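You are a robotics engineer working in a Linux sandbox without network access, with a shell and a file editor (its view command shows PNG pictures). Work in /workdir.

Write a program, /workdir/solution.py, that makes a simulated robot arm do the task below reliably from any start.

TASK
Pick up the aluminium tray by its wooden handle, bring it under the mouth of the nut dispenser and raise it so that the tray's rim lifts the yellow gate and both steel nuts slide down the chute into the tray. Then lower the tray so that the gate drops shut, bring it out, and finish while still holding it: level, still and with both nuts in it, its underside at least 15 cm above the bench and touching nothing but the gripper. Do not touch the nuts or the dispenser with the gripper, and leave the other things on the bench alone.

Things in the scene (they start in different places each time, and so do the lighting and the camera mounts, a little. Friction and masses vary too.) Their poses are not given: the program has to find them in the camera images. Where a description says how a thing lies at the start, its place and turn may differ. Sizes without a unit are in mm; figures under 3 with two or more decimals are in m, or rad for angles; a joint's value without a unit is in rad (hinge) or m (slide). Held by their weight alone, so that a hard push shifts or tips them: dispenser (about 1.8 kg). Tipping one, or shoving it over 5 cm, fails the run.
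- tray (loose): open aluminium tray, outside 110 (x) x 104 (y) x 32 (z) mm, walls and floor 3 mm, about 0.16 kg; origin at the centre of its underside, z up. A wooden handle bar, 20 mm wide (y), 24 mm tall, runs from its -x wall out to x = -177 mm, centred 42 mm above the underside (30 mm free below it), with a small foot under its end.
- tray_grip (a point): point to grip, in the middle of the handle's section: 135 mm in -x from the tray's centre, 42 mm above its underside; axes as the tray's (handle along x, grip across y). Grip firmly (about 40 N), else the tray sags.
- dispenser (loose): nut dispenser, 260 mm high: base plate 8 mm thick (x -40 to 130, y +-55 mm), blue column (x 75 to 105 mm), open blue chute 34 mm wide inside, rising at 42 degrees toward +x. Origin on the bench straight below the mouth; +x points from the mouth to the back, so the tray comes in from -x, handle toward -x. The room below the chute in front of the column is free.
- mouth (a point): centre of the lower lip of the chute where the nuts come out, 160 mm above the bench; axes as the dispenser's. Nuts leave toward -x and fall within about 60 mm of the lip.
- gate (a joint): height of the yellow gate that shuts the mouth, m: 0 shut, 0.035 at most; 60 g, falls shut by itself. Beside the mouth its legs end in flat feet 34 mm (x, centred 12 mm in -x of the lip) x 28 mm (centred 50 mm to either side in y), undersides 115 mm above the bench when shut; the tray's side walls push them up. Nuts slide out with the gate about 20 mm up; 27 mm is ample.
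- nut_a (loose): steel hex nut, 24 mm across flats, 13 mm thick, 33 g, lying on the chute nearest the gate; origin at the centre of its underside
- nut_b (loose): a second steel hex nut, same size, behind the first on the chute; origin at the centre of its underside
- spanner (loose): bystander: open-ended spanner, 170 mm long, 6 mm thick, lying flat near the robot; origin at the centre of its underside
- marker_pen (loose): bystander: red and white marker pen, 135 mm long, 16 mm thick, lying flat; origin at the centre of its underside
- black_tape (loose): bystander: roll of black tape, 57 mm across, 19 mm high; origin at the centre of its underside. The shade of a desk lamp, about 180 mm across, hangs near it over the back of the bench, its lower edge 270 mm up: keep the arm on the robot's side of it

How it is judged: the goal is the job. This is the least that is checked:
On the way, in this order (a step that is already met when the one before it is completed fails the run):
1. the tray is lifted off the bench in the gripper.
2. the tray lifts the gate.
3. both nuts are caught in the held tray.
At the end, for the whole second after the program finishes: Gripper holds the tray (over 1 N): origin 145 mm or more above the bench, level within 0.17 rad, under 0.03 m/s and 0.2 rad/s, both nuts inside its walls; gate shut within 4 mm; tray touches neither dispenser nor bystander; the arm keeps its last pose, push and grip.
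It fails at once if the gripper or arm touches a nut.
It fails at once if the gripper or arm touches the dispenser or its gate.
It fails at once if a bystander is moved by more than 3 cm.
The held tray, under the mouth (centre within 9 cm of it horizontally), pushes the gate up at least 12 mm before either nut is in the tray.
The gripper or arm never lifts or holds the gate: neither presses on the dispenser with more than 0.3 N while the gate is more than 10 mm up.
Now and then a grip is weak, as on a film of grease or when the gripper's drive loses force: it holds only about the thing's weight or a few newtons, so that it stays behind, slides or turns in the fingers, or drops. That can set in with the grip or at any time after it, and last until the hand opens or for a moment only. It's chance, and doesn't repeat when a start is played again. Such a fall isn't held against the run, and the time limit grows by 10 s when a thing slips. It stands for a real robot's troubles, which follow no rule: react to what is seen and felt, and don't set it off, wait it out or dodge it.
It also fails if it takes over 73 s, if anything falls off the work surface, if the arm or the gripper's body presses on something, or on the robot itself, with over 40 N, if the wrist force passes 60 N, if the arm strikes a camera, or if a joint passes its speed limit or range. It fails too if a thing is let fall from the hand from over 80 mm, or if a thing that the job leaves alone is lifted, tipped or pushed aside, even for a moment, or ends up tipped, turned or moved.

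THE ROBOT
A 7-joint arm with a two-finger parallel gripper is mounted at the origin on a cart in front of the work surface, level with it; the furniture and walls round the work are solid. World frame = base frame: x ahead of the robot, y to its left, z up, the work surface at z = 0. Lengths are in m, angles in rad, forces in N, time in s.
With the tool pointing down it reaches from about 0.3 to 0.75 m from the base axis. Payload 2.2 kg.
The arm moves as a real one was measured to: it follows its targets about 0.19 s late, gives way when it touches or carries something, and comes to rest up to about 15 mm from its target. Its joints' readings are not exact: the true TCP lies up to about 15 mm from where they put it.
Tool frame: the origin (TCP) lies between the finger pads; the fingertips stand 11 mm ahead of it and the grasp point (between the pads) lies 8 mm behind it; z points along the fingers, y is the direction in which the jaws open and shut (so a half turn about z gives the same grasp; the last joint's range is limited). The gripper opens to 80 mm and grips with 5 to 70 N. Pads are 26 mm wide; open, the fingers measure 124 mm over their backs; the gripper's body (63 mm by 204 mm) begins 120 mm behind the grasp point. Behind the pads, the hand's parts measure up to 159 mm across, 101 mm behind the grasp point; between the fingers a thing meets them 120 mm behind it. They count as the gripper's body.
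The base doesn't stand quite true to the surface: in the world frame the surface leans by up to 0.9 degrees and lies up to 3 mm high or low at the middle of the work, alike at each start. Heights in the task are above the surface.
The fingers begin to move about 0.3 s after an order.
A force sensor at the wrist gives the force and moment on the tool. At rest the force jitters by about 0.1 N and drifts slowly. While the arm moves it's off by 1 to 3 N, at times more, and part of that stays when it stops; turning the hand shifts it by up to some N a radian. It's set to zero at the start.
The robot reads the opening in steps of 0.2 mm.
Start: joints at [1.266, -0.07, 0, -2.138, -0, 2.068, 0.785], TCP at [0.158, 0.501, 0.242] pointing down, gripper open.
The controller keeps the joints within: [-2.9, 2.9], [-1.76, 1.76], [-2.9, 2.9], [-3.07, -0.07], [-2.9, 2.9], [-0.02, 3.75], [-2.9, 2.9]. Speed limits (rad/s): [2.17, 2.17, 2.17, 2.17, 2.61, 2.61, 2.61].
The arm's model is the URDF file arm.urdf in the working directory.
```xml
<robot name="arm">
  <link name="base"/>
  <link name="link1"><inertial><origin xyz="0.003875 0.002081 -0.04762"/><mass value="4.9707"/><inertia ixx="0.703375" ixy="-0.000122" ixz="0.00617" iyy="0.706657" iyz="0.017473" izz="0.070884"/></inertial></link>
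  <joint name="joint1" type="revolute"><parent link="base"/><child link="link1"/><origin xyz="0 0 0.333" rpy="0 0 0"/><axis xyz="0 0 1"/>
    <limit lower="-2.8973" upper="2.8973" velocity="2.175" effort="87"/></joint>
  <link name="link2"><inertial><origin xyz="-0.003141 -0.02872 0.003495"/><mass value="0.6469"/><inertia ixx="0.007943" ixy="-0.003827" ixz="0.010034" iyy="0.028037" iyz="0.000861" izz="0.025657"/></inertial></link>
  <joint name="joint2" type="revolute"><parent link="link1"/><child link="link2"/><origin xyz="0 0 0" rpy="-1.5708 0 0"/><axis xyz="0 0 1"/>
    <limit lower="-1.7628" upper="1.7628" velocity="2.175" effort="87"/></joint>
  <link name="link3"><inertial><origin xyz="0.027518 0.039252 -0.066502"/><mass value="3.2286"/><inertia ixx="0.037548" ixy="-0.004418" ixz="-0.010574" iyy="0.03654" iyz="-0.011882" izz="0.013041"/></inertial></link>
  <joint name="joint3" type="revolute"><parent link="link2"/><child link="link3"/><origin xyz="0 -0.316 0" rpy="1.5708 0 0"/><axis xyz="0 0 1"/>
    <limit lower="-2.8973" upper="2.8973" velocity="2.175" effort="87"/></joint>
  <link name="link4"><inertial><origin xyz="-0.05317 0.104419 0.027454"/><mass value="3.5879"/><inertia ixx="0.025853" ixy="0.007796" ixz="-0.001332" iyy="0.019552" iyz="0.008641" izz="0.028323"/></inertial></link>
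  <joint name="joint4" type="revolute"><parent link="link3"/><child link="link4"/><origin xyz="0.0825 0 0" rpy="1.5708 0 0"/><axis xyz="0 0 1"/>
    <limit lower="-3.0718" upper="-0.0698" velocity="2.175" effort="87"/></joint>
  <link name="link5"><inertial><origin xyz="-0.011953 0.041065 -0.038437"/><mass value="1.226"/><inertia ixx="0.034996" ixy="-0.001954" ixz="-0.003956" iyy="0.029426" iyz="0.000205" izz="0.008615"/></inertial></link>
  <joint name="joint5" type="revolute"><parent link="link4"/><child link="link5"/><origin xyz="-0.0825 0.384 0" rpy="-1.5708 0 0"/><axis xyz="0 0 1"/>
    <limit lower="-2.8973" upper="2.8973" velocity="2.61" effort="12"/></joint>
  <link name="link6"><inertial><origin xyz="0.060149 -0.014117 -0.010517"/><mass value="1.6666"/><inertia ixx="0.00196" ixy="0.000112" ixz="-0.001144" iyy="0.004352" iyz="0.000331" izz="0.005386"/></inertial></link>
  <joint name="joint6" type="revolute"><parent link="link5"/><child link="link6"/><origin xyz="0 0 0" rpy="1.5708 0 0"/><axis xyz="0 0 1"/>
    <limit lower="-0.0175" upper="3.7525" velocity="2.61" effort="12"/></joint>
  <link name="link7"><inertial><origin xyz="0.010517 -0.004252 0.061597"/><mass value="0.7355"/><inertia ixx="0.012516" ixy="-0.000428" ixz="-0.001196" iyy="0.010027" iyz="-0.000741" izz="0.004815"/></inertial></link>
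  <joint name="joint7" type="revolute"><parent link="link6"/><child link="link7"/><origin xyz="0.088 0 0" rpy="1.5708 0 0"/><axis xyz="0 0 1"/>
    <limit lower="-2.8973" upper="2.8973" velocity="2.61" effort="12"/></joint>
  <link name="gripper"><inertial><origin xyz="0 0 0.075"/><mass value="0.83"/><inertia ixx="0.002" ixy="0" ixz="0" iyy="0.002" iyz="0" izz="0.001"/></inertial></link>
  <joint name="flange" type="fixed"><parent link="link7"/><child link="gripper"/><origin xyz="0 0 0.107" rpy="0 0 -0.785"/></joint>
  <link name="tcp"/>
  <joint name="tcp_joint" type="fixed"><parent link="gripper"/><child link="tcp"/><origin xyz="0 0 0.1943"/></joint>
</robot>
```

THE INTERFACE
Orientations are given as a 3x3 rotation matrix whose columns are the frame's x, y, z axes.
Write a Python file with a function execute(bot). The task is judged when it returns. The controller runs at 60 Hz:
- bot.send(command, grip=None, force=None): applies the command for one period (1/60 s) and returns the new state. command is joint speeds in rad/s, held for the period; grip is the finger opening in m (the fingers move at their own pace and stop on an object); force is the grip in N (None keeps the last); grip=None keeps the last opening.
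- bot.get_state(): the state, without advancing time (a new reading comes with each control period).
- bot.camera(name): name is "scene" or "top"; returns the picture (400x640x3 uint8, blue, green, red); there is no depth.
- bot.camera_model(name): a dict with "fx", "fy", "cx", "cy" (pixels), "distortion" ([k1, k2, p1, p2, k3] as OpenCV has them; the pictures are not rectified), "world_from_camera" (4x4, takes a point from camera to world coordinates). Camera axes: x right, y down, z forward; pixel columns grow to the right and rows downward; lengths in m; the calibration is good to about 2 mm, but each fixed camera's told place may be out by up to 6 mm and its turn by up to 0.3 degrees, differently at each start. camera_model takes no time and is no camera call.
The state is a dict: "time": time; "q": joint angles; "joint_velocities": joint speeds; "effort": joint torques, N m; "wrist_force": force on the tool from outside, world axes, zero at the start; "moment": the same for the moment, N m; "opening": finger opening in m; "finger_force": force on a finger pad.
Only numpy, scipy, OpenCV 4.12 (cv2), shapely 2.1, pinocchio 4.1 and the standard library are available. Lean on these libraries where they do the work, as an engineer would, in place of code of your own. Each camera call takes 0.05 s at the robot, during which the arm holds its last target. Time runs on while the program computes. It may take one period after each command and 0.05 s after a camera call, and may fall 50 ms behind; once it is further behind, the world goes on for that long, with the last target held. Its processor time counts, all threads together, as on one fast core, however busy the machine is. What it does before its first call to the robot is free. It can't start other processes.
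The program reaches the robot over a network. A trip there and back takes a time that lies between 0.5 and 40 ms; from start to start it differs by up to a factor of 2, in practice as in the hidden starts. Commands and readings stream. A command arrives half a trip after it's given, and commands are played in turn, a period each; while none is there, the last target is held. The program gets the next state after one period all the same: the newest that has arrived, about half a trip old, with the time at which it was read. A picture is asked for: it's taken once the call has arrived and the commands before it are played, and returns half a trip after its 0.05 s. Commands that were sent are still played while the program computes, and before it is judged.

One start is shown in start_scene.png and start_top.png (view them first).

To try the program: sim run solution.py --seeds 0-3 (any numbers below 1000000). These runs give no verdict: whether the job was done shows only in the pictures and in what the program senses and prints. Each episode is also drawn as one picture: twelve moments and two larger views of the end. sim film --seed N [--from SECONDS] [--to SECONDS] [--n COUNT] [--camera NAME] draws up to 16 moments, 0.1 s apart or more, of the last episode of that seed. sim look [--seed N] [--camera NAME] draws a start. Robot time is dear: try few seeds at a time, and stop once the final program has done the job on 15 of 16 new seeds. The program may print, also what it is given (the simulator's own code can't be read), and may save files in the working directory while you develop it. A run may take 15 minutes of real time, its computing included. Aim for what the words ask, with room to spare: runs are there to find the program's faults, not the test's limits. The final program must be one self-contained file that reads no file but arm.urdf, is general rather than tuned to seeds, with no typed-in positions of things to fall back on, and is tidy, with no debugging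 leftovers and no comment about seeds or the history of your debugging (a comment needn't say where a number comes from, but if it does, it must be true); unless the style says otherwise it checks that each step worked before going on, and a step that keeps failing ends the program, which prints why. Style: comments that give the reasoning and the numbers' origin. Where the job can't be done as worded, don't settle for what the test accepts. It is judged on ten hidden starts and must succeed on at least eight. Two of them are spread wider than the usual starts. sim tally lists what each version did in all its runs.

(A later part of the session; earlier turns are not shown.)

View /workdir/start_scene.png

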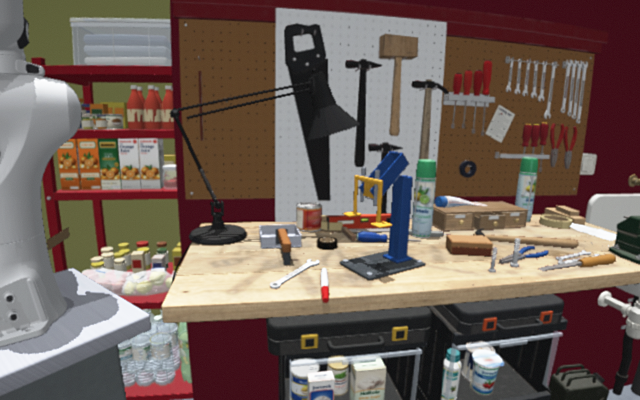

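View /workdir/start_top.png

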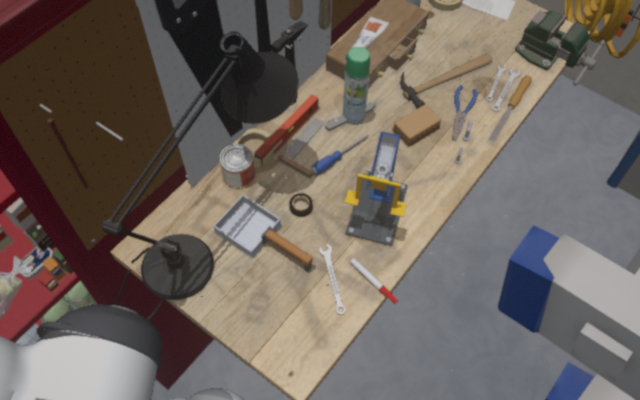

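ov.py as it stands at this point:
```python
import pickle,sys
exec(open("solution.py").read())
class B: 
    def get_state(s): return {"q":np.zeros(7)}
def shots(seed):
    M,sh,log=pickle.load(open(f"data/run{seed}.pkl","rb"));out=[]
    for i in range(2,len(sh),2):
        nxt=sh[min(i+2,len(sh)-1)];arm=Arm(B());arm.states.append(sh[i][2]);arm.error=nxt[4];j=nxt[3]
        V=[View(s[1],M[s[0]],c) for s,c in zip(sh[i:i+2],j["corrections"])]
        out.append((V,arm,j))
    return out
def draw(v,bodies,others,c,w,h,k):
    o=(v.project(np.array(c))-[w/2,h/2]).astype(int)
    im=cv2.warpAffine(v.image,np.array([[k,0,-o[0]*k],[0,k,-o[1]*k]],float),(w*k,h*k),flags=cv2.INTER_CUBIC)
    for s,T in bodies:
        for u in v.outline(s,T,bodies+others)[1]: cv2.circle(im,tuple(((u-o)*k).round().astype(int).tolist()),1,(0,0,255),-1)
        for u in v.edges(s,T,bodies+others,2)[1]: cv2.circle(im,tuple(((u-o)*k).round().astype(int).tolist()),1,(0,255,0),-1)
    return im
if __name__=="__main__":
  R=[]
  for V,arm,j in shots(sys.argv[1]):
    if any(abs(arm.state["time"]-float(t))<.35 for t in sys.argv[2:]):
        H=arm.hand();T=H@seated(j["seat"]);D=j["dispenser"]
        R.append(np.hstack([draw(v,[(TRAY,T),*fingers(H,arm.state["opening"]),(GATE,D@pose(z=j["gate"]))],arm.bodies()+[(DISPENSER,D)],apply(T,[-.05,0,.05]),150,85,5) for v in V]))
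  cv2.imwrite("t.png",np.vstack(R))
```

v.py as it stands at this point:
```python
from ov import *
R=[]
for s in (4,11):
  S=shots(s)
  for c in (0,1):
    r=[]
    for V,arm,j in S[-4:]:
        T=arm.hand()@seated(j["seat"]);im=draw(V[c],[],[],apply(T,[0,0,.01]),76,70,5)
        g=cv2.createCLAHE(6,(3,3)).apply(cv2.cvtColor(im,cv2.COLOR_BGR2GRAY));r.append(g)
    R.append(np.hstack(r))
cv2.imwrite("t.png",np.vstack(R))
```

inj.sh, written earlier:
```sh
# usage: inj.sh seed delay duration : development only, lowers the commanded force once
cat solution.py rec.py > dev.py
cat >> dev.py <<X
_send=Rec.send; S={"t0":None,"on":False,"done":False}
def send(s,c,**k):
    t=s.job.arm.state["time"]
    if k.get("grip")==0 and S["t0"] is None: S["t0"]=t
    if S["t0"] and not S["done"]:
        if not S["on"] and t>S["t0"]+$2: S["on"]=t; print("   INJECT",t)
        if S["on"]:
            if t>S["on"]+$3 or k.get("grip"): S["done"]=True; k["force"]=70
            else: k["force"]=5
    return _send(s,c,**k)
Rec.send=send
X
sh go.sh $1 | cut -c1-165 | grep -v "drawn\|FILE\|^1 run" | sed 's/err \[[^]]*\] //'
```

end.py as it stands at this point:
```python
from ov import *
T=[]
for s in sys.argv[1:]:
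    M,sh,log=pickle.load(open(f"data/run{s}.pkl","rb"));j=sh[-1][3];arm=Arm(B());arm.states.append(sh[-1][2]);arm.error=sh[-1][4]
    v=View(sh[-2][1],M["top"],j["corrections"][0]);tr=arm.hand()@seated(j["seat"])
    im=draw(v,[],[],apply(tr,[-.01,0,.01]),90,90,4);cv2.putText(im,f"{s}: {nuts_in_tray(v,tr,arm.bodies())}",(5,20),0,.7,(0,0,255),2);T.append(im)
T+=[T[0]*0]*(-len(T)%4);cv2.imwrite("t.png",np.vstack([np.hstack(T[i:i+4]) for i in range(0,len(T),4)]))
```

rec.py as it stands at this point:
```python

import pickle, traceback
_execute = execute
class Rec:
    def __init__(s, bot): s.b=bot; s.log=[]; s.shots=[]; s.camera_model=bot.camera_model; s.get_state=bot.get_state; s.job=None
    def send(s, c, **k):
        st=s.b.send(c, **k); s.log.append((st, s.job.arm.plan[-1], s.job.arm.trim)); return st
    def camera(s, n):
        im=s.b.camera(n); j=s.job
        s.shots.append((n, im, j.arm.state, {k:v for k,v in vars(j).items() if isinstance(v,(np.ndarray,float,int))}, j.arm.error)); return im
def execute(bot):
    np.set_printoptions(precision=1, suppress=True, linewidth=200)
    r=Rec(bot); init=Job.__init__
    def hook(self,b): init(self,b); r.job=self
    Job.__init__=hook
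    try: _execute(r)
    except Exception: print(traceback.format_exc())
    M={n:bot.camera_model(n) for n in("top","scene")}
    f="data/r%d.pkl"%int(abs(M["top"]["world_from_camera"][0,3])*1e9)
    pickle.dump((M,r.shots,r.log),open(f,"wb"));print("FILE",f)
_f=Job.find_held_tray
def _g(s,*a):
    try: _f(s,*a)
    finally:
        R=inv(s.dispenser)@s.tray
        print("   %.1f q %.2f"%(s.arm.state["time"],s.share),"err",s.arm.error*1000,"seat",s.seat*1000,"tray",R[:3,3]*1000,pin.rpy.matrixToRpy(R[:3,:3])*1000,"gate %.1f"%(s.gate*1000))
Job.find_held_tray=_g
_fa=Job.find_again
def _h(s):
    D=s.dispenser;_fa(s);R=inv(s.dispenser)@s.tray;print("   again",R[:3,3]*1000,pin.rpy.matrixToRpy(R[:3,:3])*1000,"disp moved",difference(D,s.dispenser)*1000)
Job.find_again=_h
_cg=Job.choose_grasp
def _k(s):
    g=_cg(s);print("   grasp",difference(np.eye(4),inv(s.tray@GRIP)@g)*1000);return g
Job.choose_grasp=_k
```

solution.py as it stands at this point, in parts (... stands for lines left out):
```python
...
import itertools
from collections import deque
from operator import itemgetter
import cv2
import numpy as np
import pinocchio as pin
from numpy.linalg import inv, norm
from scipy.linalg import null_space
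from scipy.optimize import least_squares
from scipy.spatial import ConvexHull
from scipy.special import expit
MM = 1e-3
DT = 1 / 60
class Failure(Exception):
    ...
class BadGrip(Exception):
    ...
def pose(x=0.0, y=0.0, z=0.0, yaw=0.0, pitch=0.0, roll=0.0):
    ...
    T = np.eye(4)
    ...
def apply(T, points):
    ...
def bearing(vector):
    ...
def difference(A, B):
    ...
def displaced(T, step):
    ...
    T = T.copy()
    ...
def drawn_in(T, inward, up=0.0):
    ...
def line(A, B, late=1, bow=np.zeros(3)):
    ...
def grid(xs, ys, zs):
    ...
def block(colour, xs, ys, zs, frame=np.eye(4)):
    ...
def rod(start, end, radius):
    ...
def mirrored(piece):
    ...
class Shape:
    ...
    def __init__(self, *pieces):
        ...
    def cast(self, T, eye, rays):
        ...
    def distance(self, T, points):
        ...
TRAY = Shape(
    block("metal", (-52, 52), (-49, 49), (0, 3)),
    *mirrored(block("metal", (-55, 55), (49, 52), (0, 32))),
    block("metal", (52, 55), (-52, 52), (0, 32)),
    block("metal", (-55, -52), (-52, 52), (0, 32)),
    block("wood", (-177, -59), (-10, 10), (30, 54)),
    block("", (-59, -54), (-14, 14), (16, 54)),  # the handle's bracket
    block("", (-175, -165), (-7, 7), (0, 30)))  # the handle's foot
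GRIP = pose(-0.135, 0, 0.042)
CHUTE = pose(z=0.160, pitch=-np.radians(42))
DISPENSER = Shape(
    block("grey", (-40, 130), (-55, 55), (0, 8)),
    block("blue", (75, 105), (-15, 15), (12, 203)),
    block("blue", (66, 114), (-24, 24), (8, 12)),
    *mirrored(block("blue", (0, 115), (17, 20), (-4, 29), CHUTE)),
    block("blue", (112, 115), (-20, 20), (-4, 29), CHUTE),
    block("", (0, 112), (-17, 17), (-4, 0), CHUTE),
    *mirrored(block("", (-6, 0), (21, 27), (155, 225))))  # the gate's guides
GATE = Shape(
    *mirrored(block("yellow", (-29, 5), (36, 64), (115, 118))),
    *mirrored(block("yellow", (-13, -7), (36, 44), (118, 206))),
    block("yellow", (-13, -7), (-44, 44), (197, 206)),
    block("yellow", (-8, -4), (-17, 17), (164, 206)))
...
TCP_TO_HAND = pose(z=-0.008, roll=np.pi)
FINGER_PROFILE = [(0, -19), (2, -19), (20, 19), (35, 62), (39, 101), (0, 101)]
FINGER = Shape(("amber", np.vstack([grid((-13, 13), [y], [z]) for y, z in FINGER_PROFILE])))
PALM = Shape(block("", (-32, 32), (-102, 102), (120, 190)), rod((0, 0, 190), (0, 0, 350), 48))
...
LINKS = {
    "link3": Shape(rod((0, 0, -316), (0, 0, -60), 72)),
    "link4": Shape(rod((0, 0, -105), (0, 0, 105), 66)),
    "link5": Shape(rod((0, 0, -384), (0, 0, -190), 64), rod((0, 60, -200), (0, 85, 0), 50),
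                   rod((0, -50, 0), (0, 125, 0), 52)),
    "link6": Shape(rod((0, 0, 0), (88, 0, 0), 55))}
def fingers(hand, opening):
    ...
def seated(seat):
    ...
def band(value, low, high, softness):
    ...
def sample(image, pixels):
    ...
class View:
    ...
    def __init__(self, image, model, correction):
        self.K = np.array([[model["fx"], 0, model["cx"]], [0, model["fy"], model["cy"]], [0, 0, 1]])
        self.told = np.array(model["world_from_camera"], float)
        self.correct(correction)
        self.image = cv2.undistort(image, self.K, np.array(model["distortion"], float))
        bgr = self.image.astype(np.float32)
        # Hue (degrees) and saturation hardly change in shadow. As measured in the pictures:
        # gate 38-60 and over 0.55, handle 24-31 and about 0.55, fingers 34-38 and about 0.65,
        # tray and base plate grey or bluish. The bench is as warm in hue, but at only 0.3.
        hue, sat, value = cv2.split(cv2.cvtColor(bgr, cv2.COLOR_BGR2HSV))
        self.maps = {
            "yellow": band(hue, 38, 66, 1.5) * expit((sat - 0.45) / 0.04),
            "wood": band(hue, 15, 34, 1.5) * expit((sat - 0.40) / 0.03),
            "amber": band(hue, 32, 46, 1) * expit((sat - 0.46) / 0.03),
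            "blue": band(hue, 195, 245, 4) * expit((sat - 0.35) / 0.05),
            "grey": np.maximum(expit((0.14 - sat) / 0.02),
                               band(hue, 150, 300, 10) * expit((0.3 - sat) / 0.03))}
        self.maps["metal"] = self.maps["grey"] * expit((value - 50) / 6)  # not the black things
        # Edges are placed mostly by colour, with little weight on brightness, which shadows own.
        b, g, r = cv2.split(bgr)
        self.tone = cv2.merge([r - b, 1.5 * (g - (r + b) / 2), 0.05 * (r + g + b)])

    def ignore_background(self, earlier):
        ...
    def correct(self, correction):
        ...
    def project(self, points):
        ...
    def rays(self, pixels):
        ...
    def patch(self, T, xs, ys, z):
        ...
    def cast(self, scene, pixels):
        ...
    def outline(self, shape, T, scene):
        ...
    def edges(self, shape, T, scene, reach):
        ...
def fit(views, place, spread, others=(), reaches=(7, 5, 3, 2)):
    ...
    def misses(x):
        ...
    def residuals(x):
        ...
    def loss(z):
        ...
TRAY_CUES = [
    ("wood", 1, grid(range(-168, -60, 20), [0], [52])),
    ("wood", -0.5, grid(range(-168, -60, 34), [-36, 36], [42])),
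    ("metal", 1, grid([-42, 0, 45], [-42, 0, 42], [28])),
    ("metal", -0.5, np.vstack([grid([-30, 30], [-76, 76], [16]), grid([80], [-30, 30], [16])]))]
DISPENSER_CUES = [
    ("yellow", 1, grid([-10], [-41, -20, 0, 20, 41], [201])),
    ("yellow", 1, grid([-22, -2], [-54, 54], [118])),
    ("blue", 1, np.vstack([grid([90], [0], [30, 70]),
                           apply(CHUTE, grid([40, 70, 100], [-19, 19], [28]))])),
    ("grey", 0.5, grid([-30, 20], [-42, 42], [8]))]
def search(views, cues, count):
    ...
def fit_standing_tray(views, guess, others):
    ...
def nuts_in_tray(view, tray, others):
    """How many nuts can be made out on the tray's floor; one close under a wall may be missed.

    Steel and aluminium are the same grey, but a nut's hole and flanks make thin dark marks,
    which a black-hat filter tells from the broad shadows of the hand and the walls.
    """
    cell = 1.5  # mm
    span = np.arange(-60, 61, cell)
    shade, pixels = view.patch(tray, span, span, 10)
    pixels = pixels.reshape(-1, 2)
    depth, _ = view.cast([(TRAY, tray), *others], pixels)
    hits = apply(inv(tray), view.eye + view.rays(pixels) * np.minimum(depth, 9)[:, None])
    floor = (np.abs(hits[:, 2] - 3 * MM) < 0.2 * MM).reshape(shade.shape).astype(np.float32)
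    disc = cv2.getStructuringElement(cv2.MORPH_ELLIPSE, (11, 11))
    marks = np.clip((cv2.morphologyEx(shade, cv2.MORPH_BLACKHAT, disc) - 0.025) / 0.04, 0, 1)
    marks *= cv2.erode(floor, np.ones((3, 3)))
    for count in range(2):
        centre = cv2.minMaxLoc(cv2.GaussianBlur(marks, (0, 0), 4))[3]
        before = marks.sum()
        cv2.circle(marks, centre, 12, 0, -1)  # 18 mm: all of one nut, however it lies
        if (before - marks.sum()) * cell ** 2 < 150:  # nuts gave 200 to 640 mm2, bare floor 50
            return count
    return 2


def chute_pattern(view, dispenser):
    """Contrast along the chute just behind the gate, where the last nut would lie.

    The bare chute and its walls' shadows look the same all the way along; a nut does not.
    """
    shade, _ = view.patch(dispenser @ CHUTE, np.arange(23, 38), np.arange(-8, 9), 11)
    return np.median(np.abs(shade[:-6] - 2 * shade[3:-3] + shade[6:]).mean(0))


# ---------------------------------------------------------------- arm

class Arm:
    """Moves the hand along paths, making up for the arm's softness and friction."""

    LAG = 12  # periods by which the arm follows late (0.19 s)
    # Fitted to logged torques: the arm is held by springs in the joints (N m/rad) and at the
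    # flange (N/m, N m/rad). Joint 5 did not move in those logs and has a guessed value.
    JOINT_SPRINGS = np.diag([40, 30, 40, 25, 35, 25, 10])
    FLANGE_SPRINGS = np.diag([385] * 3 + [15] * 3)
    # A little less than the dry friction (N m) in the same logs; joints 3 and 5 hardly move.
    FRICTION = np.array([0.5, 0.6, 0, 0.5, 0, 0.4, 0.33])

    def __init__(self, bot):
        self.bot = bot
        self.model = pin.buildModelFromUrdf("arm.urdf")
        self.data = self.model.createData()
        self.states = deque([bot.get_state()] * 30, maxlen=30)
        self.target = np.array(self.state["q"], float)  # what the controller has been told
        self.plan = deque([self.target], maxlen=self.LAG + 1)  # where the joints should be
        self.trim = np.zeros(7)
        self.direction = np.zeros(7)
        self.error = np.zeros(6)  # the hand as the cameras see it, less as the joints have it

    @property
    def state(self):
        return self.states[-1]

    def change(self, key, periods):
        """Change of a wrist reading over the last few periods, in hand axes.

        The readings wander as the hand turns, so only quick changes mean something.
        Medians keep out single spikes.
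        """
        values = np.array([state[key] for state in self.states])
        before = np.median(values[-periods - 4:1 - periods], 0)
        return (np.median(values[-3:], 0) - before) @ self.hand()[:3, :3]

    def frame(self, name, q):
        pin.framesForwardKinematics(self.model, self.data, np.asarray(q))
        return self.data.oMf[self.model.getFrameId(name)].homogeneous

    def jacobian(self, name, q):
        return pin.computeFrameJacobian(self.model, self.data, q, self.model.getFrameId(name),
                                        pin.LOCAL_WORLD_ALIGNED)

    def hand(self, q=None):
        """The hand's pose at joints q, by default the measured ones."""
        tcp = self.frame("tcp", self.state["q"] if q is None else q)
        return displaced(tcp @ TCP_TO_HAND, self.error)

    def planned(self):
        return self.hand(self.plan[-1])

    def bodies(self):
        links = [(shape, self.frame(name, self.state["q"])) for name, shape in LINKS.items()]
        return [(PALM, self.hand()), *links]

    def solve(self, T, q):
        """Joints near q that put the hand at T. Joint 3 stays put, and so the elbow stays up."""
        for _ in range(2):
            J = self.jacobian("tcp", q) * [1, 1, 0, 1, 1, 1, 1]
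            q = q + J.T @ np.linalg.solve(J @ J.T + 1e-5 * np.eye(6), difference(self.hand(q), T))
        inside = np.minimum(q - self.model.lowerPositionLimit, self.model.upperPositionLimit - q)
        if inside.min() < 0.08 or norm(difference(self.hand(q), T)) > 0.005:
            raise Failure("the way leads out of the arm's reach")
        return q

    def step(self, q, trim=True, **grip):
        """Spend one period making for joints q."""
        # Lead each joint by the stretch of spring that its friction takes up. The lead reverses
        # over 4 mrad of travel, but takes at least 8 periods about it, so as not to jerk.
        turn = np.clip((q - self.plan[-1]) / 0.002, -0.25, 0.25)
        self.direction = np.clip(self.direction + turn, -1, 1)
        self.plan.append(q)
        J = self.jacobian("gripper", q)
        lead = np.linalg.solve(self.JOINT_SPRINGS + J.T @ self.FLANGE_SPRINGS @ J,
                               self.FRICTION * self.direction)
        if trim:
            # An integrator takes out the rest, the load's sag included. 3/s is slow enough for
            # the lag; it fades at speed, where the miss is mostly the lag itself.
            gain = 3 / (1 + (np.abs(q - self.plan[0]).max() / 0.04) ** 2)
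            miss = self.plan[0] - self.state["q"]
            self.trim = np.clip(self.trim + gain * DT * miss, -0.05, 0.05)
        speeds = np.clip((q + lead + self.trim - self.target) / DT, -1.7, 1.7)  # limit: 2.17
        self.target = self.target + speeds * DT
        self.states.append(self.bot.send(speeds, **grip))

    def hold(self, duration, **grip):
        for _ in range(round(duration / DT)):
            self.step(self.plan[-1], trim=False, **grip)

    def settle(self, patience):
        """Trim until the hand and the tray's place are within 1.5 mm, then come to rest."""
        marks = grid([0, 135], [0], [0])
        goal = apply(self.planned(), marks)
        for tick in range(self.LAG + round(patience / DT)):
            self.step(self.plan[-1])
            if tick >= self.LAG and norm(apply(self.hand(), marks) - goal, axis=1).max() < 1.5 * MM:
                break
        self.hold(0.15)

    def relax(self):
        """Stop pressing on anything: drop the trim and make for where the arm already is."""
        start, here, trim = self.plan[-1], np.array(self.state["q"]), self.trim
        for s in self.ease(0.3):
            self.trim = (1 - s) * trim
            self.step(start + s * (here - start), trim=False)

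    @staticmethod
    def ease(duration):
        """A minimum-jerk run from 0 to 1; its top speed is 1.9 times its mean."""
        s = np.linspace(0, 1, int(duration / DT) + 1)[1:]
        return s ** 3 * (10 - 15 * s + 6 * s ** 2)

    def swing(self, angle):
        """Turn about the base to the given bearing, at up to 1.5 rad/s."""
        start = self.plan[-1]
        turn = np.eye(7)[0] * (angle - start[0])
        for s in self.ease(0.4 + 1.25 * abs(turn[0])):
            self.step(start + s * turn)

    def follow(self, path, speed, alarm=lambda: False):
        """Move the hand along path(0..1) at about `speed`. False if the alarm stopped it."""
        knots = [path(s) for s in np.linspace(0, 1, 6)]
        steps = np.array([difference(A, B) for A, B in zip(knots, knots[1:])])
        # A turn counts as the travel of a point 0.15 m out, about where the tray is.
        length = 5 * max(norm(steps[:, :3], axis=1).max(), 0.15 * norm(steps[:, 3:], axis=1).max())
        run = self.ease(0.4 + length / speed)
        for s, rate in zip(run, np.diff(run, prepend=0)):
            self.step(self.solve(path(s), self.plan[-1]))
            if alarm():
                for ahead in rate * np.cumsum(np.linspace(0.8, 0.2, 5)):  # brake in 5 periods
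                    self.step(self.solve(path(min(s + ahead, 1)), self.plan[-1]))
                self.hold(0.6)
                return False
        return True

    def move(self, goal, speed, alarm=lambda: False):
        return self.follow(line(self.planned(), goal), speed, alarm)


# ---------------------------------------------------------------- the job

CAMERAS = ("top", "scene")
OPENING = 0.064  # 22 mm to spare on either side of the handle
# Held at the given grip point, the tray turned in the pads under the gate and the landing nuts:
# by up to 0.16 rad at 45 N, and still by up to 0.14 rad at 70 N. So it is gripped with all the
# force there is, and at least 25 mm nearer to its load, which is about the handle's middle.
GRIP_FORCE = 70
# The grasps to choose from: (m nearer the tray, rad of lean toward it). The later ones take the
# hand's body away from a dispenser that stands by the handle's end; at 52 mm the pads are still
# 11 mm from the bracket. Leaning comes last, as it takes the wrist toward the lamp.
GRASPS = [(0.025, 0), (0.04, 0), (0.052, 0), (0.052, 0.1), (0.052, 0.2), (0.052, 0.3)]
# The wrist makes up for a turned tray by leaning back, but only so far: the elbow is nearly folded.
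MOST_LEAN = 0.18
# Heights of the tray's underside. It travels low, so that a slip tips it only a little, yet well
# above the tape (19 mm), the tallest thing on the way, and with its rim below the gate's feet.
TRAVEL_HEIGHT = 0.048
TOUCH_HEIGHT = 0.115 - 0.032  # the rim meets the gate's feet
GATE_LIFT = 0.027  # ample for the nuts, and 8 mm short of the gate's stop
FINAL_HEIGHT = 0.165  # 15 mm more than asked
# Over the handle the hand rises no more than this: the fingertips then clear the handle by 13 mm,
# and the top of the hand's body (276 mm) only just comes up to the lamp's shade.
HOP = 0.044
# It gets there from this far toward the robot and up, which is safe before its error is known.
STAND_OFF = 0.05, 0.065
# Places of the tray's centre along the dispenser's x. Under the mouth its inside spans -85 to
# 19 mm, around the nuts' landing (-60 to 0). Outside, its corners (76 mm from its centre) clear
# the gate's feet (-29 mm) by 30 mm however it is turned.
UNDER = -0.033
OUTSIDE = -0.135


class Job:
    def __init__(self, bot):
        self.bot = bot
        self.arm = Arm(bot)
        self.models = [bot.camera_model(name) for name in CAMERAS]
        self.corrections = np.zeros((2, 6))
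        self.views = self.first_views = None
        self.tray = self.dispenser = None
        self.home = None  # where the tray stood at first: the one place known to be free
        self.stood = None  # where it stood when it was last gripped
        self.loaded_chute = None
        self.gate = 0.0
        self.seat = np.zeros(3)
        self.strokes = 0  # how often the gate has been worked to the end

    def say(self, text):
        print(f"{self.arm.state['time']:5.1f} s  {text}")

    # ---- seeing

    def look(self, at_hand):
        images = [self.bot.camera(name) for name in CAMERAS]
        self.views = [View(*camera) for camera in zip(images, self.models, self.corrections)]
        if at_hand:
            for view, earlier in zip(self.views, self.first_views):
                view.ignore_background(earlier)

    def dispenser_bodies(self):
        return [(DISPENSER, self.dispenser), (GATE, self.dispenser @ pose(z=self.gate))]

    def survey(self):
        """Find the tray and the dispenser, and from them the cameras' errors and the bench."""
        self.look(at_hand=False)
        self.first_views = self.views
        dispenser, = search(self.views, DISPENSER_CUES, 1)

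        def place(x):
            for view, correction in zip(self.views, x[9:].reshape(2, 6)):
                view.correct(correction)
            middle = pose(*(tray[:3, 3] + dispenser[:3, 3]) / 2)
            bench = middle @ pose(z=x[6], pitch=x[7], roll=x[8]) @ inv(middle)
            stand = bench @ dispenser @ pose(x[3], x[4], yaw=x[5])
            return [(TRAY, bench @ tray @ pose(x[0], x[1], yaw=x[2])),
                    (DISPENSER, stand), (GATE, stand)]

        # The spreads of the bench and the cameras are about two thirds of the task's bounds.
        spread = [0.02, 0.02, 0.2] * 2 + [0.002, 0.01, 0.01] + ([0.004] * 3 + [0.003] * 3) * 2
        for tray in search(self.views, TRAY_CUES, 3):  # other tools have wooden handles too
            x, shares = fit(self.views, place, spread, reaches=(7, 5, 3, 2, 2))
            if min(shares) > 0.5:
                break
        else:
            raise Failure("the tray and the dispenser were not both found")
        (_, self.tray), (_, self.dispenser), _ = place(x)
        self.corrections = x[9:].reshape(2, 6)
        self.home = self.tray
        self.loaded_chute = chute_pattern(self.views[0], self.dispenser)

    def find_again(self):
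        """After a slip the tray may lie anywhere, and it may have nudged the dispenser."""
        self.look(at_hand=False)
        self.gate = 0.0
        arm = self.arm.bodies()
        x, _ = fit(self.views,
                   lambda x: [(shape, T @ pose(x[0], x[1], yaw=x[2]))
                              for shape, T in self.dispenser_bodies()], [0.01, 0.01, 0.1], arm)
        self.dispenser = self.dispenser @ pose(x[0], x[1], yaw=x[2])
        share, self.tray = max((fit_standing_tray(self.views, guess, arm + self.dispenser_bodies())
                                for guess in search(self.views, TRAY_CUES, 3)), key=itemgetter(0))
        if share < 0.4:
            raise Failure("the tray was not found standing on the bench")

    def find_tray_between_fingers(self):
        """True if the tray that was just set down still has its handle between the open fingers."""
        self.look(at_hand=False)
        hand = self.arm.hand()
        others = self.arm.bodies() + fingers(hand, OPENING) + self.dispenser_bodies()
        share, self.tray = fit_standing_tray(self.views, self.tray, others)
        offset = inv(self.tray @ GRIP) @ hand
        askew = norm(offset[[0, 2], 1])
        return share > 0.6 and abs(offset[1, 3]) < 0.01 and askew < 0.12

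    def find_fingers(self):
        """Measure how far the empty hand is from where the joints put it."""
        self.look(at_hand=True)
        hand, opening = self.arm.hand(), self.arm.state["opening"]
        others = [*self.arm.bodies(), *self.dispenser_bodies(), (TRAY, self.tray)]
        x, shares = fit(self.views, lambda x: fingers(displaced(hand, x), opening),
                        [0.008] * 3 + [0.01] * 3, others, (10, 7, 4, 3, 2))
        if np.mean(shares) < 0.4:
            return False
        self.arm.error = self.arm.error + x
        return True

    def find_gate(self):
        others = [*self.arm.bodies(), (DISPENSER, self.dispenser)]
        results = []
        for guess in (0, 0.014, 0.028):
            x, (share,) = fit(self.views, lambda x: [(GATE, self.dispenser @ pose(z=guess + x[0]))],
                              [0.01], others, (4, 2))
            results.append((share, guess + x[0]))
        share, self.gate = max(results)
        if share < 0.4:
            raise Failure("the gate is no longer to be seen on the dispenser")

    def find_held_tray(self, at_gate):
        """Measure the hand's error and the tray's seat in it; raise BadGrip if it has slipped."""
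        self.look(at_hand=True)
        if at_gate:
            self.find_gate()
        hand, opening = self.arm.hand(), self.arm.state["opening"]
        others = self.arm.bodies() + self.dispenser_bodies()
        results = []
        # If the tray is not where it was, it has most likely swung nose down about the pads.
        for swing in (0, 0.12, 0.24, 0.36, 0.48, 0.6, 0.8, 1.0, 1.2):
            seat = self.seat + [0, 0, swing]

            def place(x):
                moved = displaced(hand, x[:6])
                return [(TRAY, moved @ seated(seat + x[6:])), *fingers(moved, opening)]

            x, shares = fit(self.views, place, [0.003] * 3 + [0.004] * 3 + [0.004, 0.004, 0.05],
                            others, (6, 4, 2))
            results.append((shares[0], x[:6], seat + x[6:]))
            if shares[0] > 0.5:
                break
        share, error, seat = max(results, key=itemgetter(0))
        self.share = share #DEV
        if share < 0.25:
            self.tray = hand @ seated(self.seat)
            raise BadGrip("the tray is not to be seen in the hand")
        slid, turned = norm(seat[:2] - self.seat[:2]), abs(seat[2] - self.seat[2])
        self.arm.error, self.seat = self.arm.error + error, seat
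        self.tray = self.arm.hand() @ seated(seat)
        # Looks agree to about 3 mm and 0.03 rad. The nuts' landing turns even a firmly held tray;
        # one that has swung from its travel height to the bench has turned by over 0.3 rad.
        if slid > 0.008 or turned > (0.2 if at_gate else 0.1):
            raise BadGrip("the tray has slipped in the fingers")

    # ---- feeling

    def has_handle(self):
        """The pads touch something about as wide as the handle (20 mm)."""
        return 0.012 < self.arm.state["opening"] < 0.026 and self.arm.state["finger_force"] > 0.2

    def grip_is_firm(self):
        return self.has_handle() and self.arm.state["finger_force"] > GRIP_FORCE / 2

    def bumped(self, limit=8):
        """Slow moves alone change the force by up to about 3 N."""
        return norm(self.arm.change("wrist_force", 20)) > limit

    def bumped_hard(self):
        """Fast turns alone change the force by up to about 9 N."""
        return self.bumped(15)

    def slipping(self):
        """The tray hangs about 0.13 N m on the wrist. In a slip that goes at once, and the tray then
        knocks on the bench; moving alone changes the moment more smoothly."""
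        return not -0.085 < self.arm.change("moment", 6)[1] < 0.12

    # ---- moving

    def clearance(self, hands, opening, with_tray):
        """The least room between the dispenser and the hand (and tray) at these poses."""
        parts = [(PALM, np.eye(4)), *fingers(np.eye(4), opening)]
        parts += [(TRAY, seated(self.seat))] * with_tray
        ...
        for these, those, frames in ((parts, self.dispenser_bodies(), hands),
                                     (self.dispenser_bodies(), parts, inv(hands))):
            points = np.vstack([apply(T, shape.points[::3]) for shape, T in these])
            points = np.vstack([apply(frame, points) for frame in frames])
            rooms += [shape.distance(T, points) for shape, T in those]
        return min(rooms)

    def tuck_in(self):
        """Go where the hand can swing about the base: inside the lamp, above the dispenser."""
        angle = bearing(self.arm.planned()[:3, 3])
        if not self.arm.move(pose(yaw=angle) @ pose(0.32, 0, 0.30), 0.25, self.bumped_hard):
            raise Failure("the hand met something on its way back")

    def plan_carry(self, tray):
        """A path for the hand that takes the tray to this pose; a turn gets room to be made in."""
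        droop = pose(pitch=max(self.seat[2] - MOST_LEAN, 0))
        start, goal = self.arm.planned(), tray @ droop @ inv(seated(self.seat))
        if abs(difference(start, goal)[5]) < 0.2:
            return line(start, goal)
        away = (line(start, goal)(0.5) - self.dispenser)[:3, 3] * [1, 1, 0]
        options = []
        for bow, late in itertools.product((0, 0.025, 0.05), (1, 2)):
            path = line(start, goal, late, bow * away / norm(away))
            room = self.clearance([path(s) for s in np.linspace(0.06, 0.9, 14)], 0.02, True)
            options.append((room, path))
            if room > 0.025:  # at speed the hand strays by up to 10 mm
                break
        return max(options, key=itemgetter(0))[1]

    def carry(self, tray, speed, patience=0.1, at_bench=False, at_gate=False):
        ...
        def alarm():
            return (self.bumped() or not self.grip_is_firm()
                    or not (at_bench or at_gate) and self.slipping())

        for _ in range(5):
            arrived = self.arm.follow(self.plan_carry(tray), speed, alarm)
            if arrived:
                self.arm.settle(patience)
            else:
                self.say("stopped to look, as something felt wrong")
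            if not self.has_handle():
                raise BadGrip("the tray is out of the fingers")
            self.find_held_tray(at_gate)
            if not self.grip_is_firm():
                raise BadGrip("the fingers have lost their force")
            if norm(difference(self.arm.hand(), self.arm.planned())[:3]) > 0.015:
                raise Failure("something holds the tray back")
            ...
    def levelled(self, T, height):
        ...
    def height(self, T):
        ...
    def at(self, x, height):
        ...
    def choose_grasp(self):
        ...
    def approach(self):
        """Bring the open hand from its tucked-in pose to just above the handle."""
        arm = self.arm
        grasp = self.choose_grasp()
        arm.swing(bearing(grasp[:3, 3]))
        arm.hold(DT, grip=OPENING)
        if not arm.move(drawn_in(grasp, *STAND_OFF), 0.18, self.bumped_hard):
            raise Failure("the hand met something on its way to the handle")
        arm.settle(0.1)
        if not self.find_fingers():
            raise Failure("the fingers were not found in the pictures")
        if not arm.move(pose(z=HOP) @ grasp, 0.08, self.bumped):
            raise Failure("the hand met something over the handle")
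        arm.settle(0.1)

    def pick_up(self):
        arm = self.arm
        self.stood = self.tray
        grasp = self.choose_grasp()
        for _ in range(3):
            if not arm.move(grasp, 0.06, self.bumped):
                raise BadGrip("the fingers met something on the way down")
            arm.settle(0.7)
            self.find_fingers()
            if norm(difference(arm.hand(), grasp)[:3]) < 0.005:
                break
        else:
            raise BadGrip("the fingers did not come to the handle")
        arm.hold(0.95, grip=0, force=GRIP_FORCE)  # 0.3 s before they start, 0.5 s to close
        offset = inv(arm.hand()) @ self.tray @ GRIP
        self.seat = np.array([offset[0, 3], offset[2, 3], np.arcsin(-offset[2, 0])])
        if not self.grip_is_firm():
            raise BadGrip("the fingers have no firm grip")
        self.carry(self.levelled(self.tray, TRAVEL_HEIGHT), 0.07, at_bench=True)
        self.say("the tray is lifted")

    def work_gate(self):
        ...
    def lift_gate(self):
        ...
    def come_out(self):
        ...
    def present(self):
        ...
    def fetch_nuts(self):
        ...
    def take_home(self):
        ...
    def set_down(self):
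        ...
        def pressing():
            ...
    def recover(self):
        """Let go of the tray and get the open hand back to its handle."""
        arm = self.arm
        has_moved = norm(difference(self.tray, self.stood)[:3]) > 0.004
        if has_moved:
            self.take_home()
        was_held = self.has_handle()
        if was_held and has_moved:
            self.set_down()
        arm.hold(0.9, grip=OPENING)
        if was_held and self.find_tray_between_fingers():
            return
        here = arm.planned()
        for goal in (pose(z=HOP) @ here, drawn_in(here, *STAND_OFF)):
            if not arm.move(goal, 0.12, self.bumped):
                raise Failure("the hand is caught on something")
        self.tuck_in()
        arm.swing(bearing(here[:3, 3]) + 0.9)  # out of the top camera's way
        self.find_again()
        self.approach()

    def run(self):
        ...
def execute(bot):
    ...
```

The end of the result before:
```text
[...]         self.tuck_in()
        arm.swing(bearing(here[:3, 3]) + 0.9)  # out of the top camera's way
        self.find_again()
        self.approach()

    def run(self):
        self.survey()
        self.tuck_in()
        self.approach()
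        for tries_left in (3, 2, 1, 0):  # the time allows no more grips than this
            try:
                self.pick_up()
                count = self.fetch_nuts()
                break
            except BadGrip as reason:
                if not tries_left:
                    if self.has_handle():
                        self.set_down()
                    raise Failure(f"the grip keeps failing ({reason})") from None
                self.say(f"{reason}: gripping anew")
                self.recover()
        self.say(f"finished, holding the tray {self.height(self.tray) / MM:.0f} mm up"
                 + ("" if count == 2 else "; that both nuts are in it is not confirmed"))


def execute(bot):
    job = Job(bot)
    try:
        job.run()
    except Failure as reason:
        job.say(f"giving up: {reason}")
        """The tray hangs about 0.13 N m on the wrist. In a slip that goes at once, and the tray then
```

```bash
cd /workdir; cat > v.py <<'E'
from ov import *
for s in (0,3,4,5,6,7,9,10,11,12,13):
    M,sh,log=pickle.load(open(f"data/run{s}.pkl","rb"));F=np.array([l[0]["wrist_force"] for l in log]);v=np.array([np.abs(l[0]["joint_velocities"]).max() for l in log])
    d=np.array([0]*25+[norm(np.median(F[i-3:i],0)-np.median(F[i-24:i-19],0)) for i in range(25,len(F))]);fast=np.convolve(v>.5,np.ones(40),"same")>0
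    print(s,"%.1f %.1f"%(d[fast].max(),d[~fast].max()),end=" | ")
E
python3 v.py; python3 - <<'E'
s=open("solution.py").read()
def rep(a,b,n=1):
    global s
    assert s.count(a)==n,(a,s.count(a)); s=s.replace(a,b)
def between(a,b,new):
    global s
    i=s.index(a);j=s.index(b,i);s=s[:i]+new+s[j:]
rep("        self.share = share #DEV\n","")
between("    def bumped(self","    # ---- moving",'''    def bumped(self):
        """Moving alone changes the force by a few newtons, and in fast turns now and then by this
        much; so a bump is a reason to stop and check, and not yet one to give up."""
        return norm(self.arm.change("wrist_force", 20)) > 8

    def held_back(self):
        """The arm is soft: what it really presses on keeps it well short of its goal."""
        return norm(difference(self.arm.hand(), self.arm.planned())[:3]) > 0.015

    def slipping(self):
        """The tray hangs about 0.13 N m on the wrist. In a slip that goes at once, and then the
        tray knocks on the bench; moving alone changes the moment more smoothly."""
        return not -0.085 < self.arm.change("moment", 6)[1] < 0.12

''')
between("    def tuck_in(self):","    def plan_carry",'''    def reach(self, goal, speed):
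        """Move the empty hand. False if something is in its way."""
        for _ in range(3):
            if self.arm.move(goal, speed, self.bumped):
                return True
            if self.held_back():
                break
        self.arm.relax()
        return False

    def tuck_in(self):
        """Go where the hand can swing about the base: inside the lamp, above the dispenser."""
        angle = bearing(self.arm.planned()[:3, 3])
        if not self.reach(pose(yaw=angle) @ pose(0.32, 0, 0.30), 0.25):
            raise Failure("the hand met something on its way back")

''')
rep("if norm(difference(self.arm.hand(), self.arm.planned())[:3]) > 0.015:\n                raise","if self.held_back():\n                raise")
rep("arm.move(drawn_in(grasp, *STAND_OFF), 0.18, self.bumped_hard)","self.reach(drawn_in(grasp, *STAND_OFF), 0.18)")
rep("arm.move(pose(z=HOP) @ grasp, 0.08, self.bumped)","self.reach(pose(z=HOP) @ grasp, 0.08)")
rep("arm.move(grasp, 0.06, self.bumped)","self.reach(grasp, 0.06)")
rep("arm.move(goal, 0.12, self.bumped)","self.reach(goal, 0.12)")
rep("# nuts gave 200 to 640 mm2, bare floor 50","# a nut in good view makes over 200 mm2")
rep("with little weight on brightness, which shadows own.","and little by brightness, which shadows change.")
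rep("def follow(self, path, speed, alarm=lambda: False)","def follow(self, path, speed, alarm)");rep("def move(self, goal, speed, alarm=lambda: False)","def move(self, goal, speed, alarm)")
open("solution.py","w").write(s)
s=open("rec.py").read().replace(' q %.2f"%(s.arm.state["time"],s.share)','"%s.arm.state["time"]');open("rec.py","w").write(s)
E
echo; sh inj.sh 8 6.0 0.09 0.0235; sh inj.sh 6 11.2 0.09 0.0235; sim tally | tail -3
```

```text
0 5.6 2.9 | 3 5.4 3.9 | 4 5.7 2.8 | 5 6.0 2.8 | 6 7.3 4.3 | 7 5.2 4.4 | 9 5.3 2.8 | 10 4.8 3.3 | 11 4.8 3.0 | 12 4.3 2.9 | 13 5.0 2.8 | 
seed 8: ran (48.17 s, 1.77 s of it while the program computed)
  peaks (forces smoothed over 0.04 s; joint_speed as a share of its limit): {'wrist_N': 3.13, 'joint_speed': 0.58}
  printed:
       grasp [25.  0.  0.  0. -0. -0.]
       grasp [25.  0.  0.  0. -0. -0.]
       13.0 seat [-23.3   2.7   7.3] tray [-138.   226.7   50.4] [  -0.3    5.9 1391.9] gate 0.0
     13.0 s  the tray is lifted
       15.6 seat [-24.2   1.5   5.7] tray [-136.8   -2.4   49.3] [  1.3  -2.2 -10.8] gate 0.0
       INJECT 16.3583
     17.1 s  stopped to look, as something felt wrong
     17.1 s  the tray is out of the fingers: gripping anew
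       again [-118.4  -13.2   17.4] [-127.1  -91.    32.9] disp moved [-0.2  0.1 -0.   0.  -0.  -1. ]
       grasp [25.  0.  0.  0.  0.  0.]
       grasp [25.  0.  0.  0.  0.  0.]
       32.3 seat [-27.1   1.6  79.2] tray [-122.2  -15.5   39. ] [-0.6 78.2 35.4] gate 0.0
     32.3 s  the tray is lifted
       33.5 seat [-26.    2.   81.4] tray [-137.     3.9   48.8] [1.1 0.4 0.4] gate 0.0
       36.3 seat [-26.6   2.7  80.5] tray [-31.    0.3  66.6] [ 6.3  1.8 -1.7] gate 0.0
       38.1 seat [-26.3   3.7 191.5] tray [-40.5   0.2  99.9] [ -0.5 108.8  -0.4] gate 16.5
       39.6 seat [-24.4   3.9 199. ] tray [-33.    0.6 111. ] [-10.2  16.6   4.8] gate 30.0
     39.6 s  the gate is 30 mm up
       41.9 seat [-25.2   4.1 185.6] tray [-32.4  -0.7  67.8] [ 0.6  5.4 -1.4] gate 0.1
     41.9 s  the gate is shut
       44.1 seat [-25.8   3.6 183.7] tray [-138.3   -0.7   49.1] [-0.4 -0.6 -1.8] gate 0.1
       46.6 seat [-24.8   3.3 187.3] tray [-188.1   -0.1  168.1] [    4.8     9.2 -1009.6] gate 0.1
     46.6 s  nuts made out in the tray: 2; the chute looks empty
     46.6 s  finished, holding the tray 168 mm up
seed 6: ran (55.92 s, 2.26 s of it while the program computed)
  peaks (forces smoothed over 0.04 s; joint_speed as a share of its limit): {'wrist_N': 3.07, 'joint_speed': 0.57}
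  printed:
       grasp [25. -0.  0.  0. -0. -0.]
       grasp [25. -0.  0.  0. -0. -0.]
       14.1 seat [-22.7  -2.7  -3.3] tray [-65.  274.1  51.5] [ -0.5  -2.1 850. ] gate 0.0
     14.1 s  the tray is lifted
       16.8 seat [-22.8  -1.8  -0.4] tray [-136.4   -2.9   50.7] [-5.1  1.7 -4.3] gate 0.0
       19.6 seat [-23.7  -1.7  -4.8] tray [-30.5   0.6  65.3] [ 1.4 -0.5 -1.5] gate 0.0
       21.5 seat [-24.1  -0.5  79.6] tray [-39.    0.2 104.5] [ 0.6 81.2 -3.3] gate 21.4
       INJECT 22.65
       22.9 seat [-23.8   2.8 310.6] tray [-46.9  -0.   85.9] [  0.4 225.3   2.6] gate 0.5
     22.9 s  the tray has slipped in the fingers: gripping anew
     23.9 s  stopped to look, as something felt wrong
     23.9 s  the tray is out of the fingers: it has to go down here
       again [-60.7  11.9   8.9] [-58.4 -46.9 -67.2] disp moved [-0.   0.1 -0.   0.  -0.  -0.1]
       grasp [25.  0.  0.  0. -0.  0.]
       grasp [25.  0.  0.  0. -0.  0.]
       39.4 seat [-27.3   1.1  -3.2] tray [-60.8  11.1  51.6] [ -0.4  -6.5 -65.9] gate 0.0
     39.4 s  the tray is lifted
       41.3 seat [-26.8   1.5  -1.7] tray [-137.9   11.8   50.8] [  0.3  -3.6 -66.2] gate 0.0
       42.5 seat [-26.9   1.5  -0.7] tray [-135.4   -1.3   48.2] [-1.  -2.5  1.8] gate 0.0
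       45.2 seat [-27.2   2.5  -2.8] tray [-30.3   1.6  65.7] [1.2 1.6 0. ] gate 0.0
       47.1 seat [-27.4   2.9  10.5] tray [-35.9   0.2 112.8] [-0.2  9.8 -4.1] gate 32.2
     47.1 s  the gate is 32 mm up
       49.4 seat [-26.8   2.3  -0.9] tray [-30.6  -1.4  64.8] [-2.2 -8.7  5.9] gate 0.1
     49.4 s  the gate is shut
       51.6 seat [-26.9   2.    1.3] tray [-139.    -1.8   50.8] [-2.6 -2.9  7. ] gate 0.1
       54.3 seat [-26.8   0.8  -0.5] tray [-186.5   10.8  163.9] [   -0.2     2.1 -1122.1] gate 0.1
     54.3 s  nuts made out in the tray: 2; the chute looks empty
     54.3 s  finished, holding the tray 164 mm up
version 12, dev.py: 1 runs, on seeds 8; peak wrist force 3 N, highest fall 33 mm, largest shift of a thing to be left alone 2 mm
version 13, dev.py: 1 runs, on seeds 6; peak wrist force 3 N, highest fall 38 mm, largest shift of a thing to be left alone 7 mm
The program as it stands hasn't run.
```

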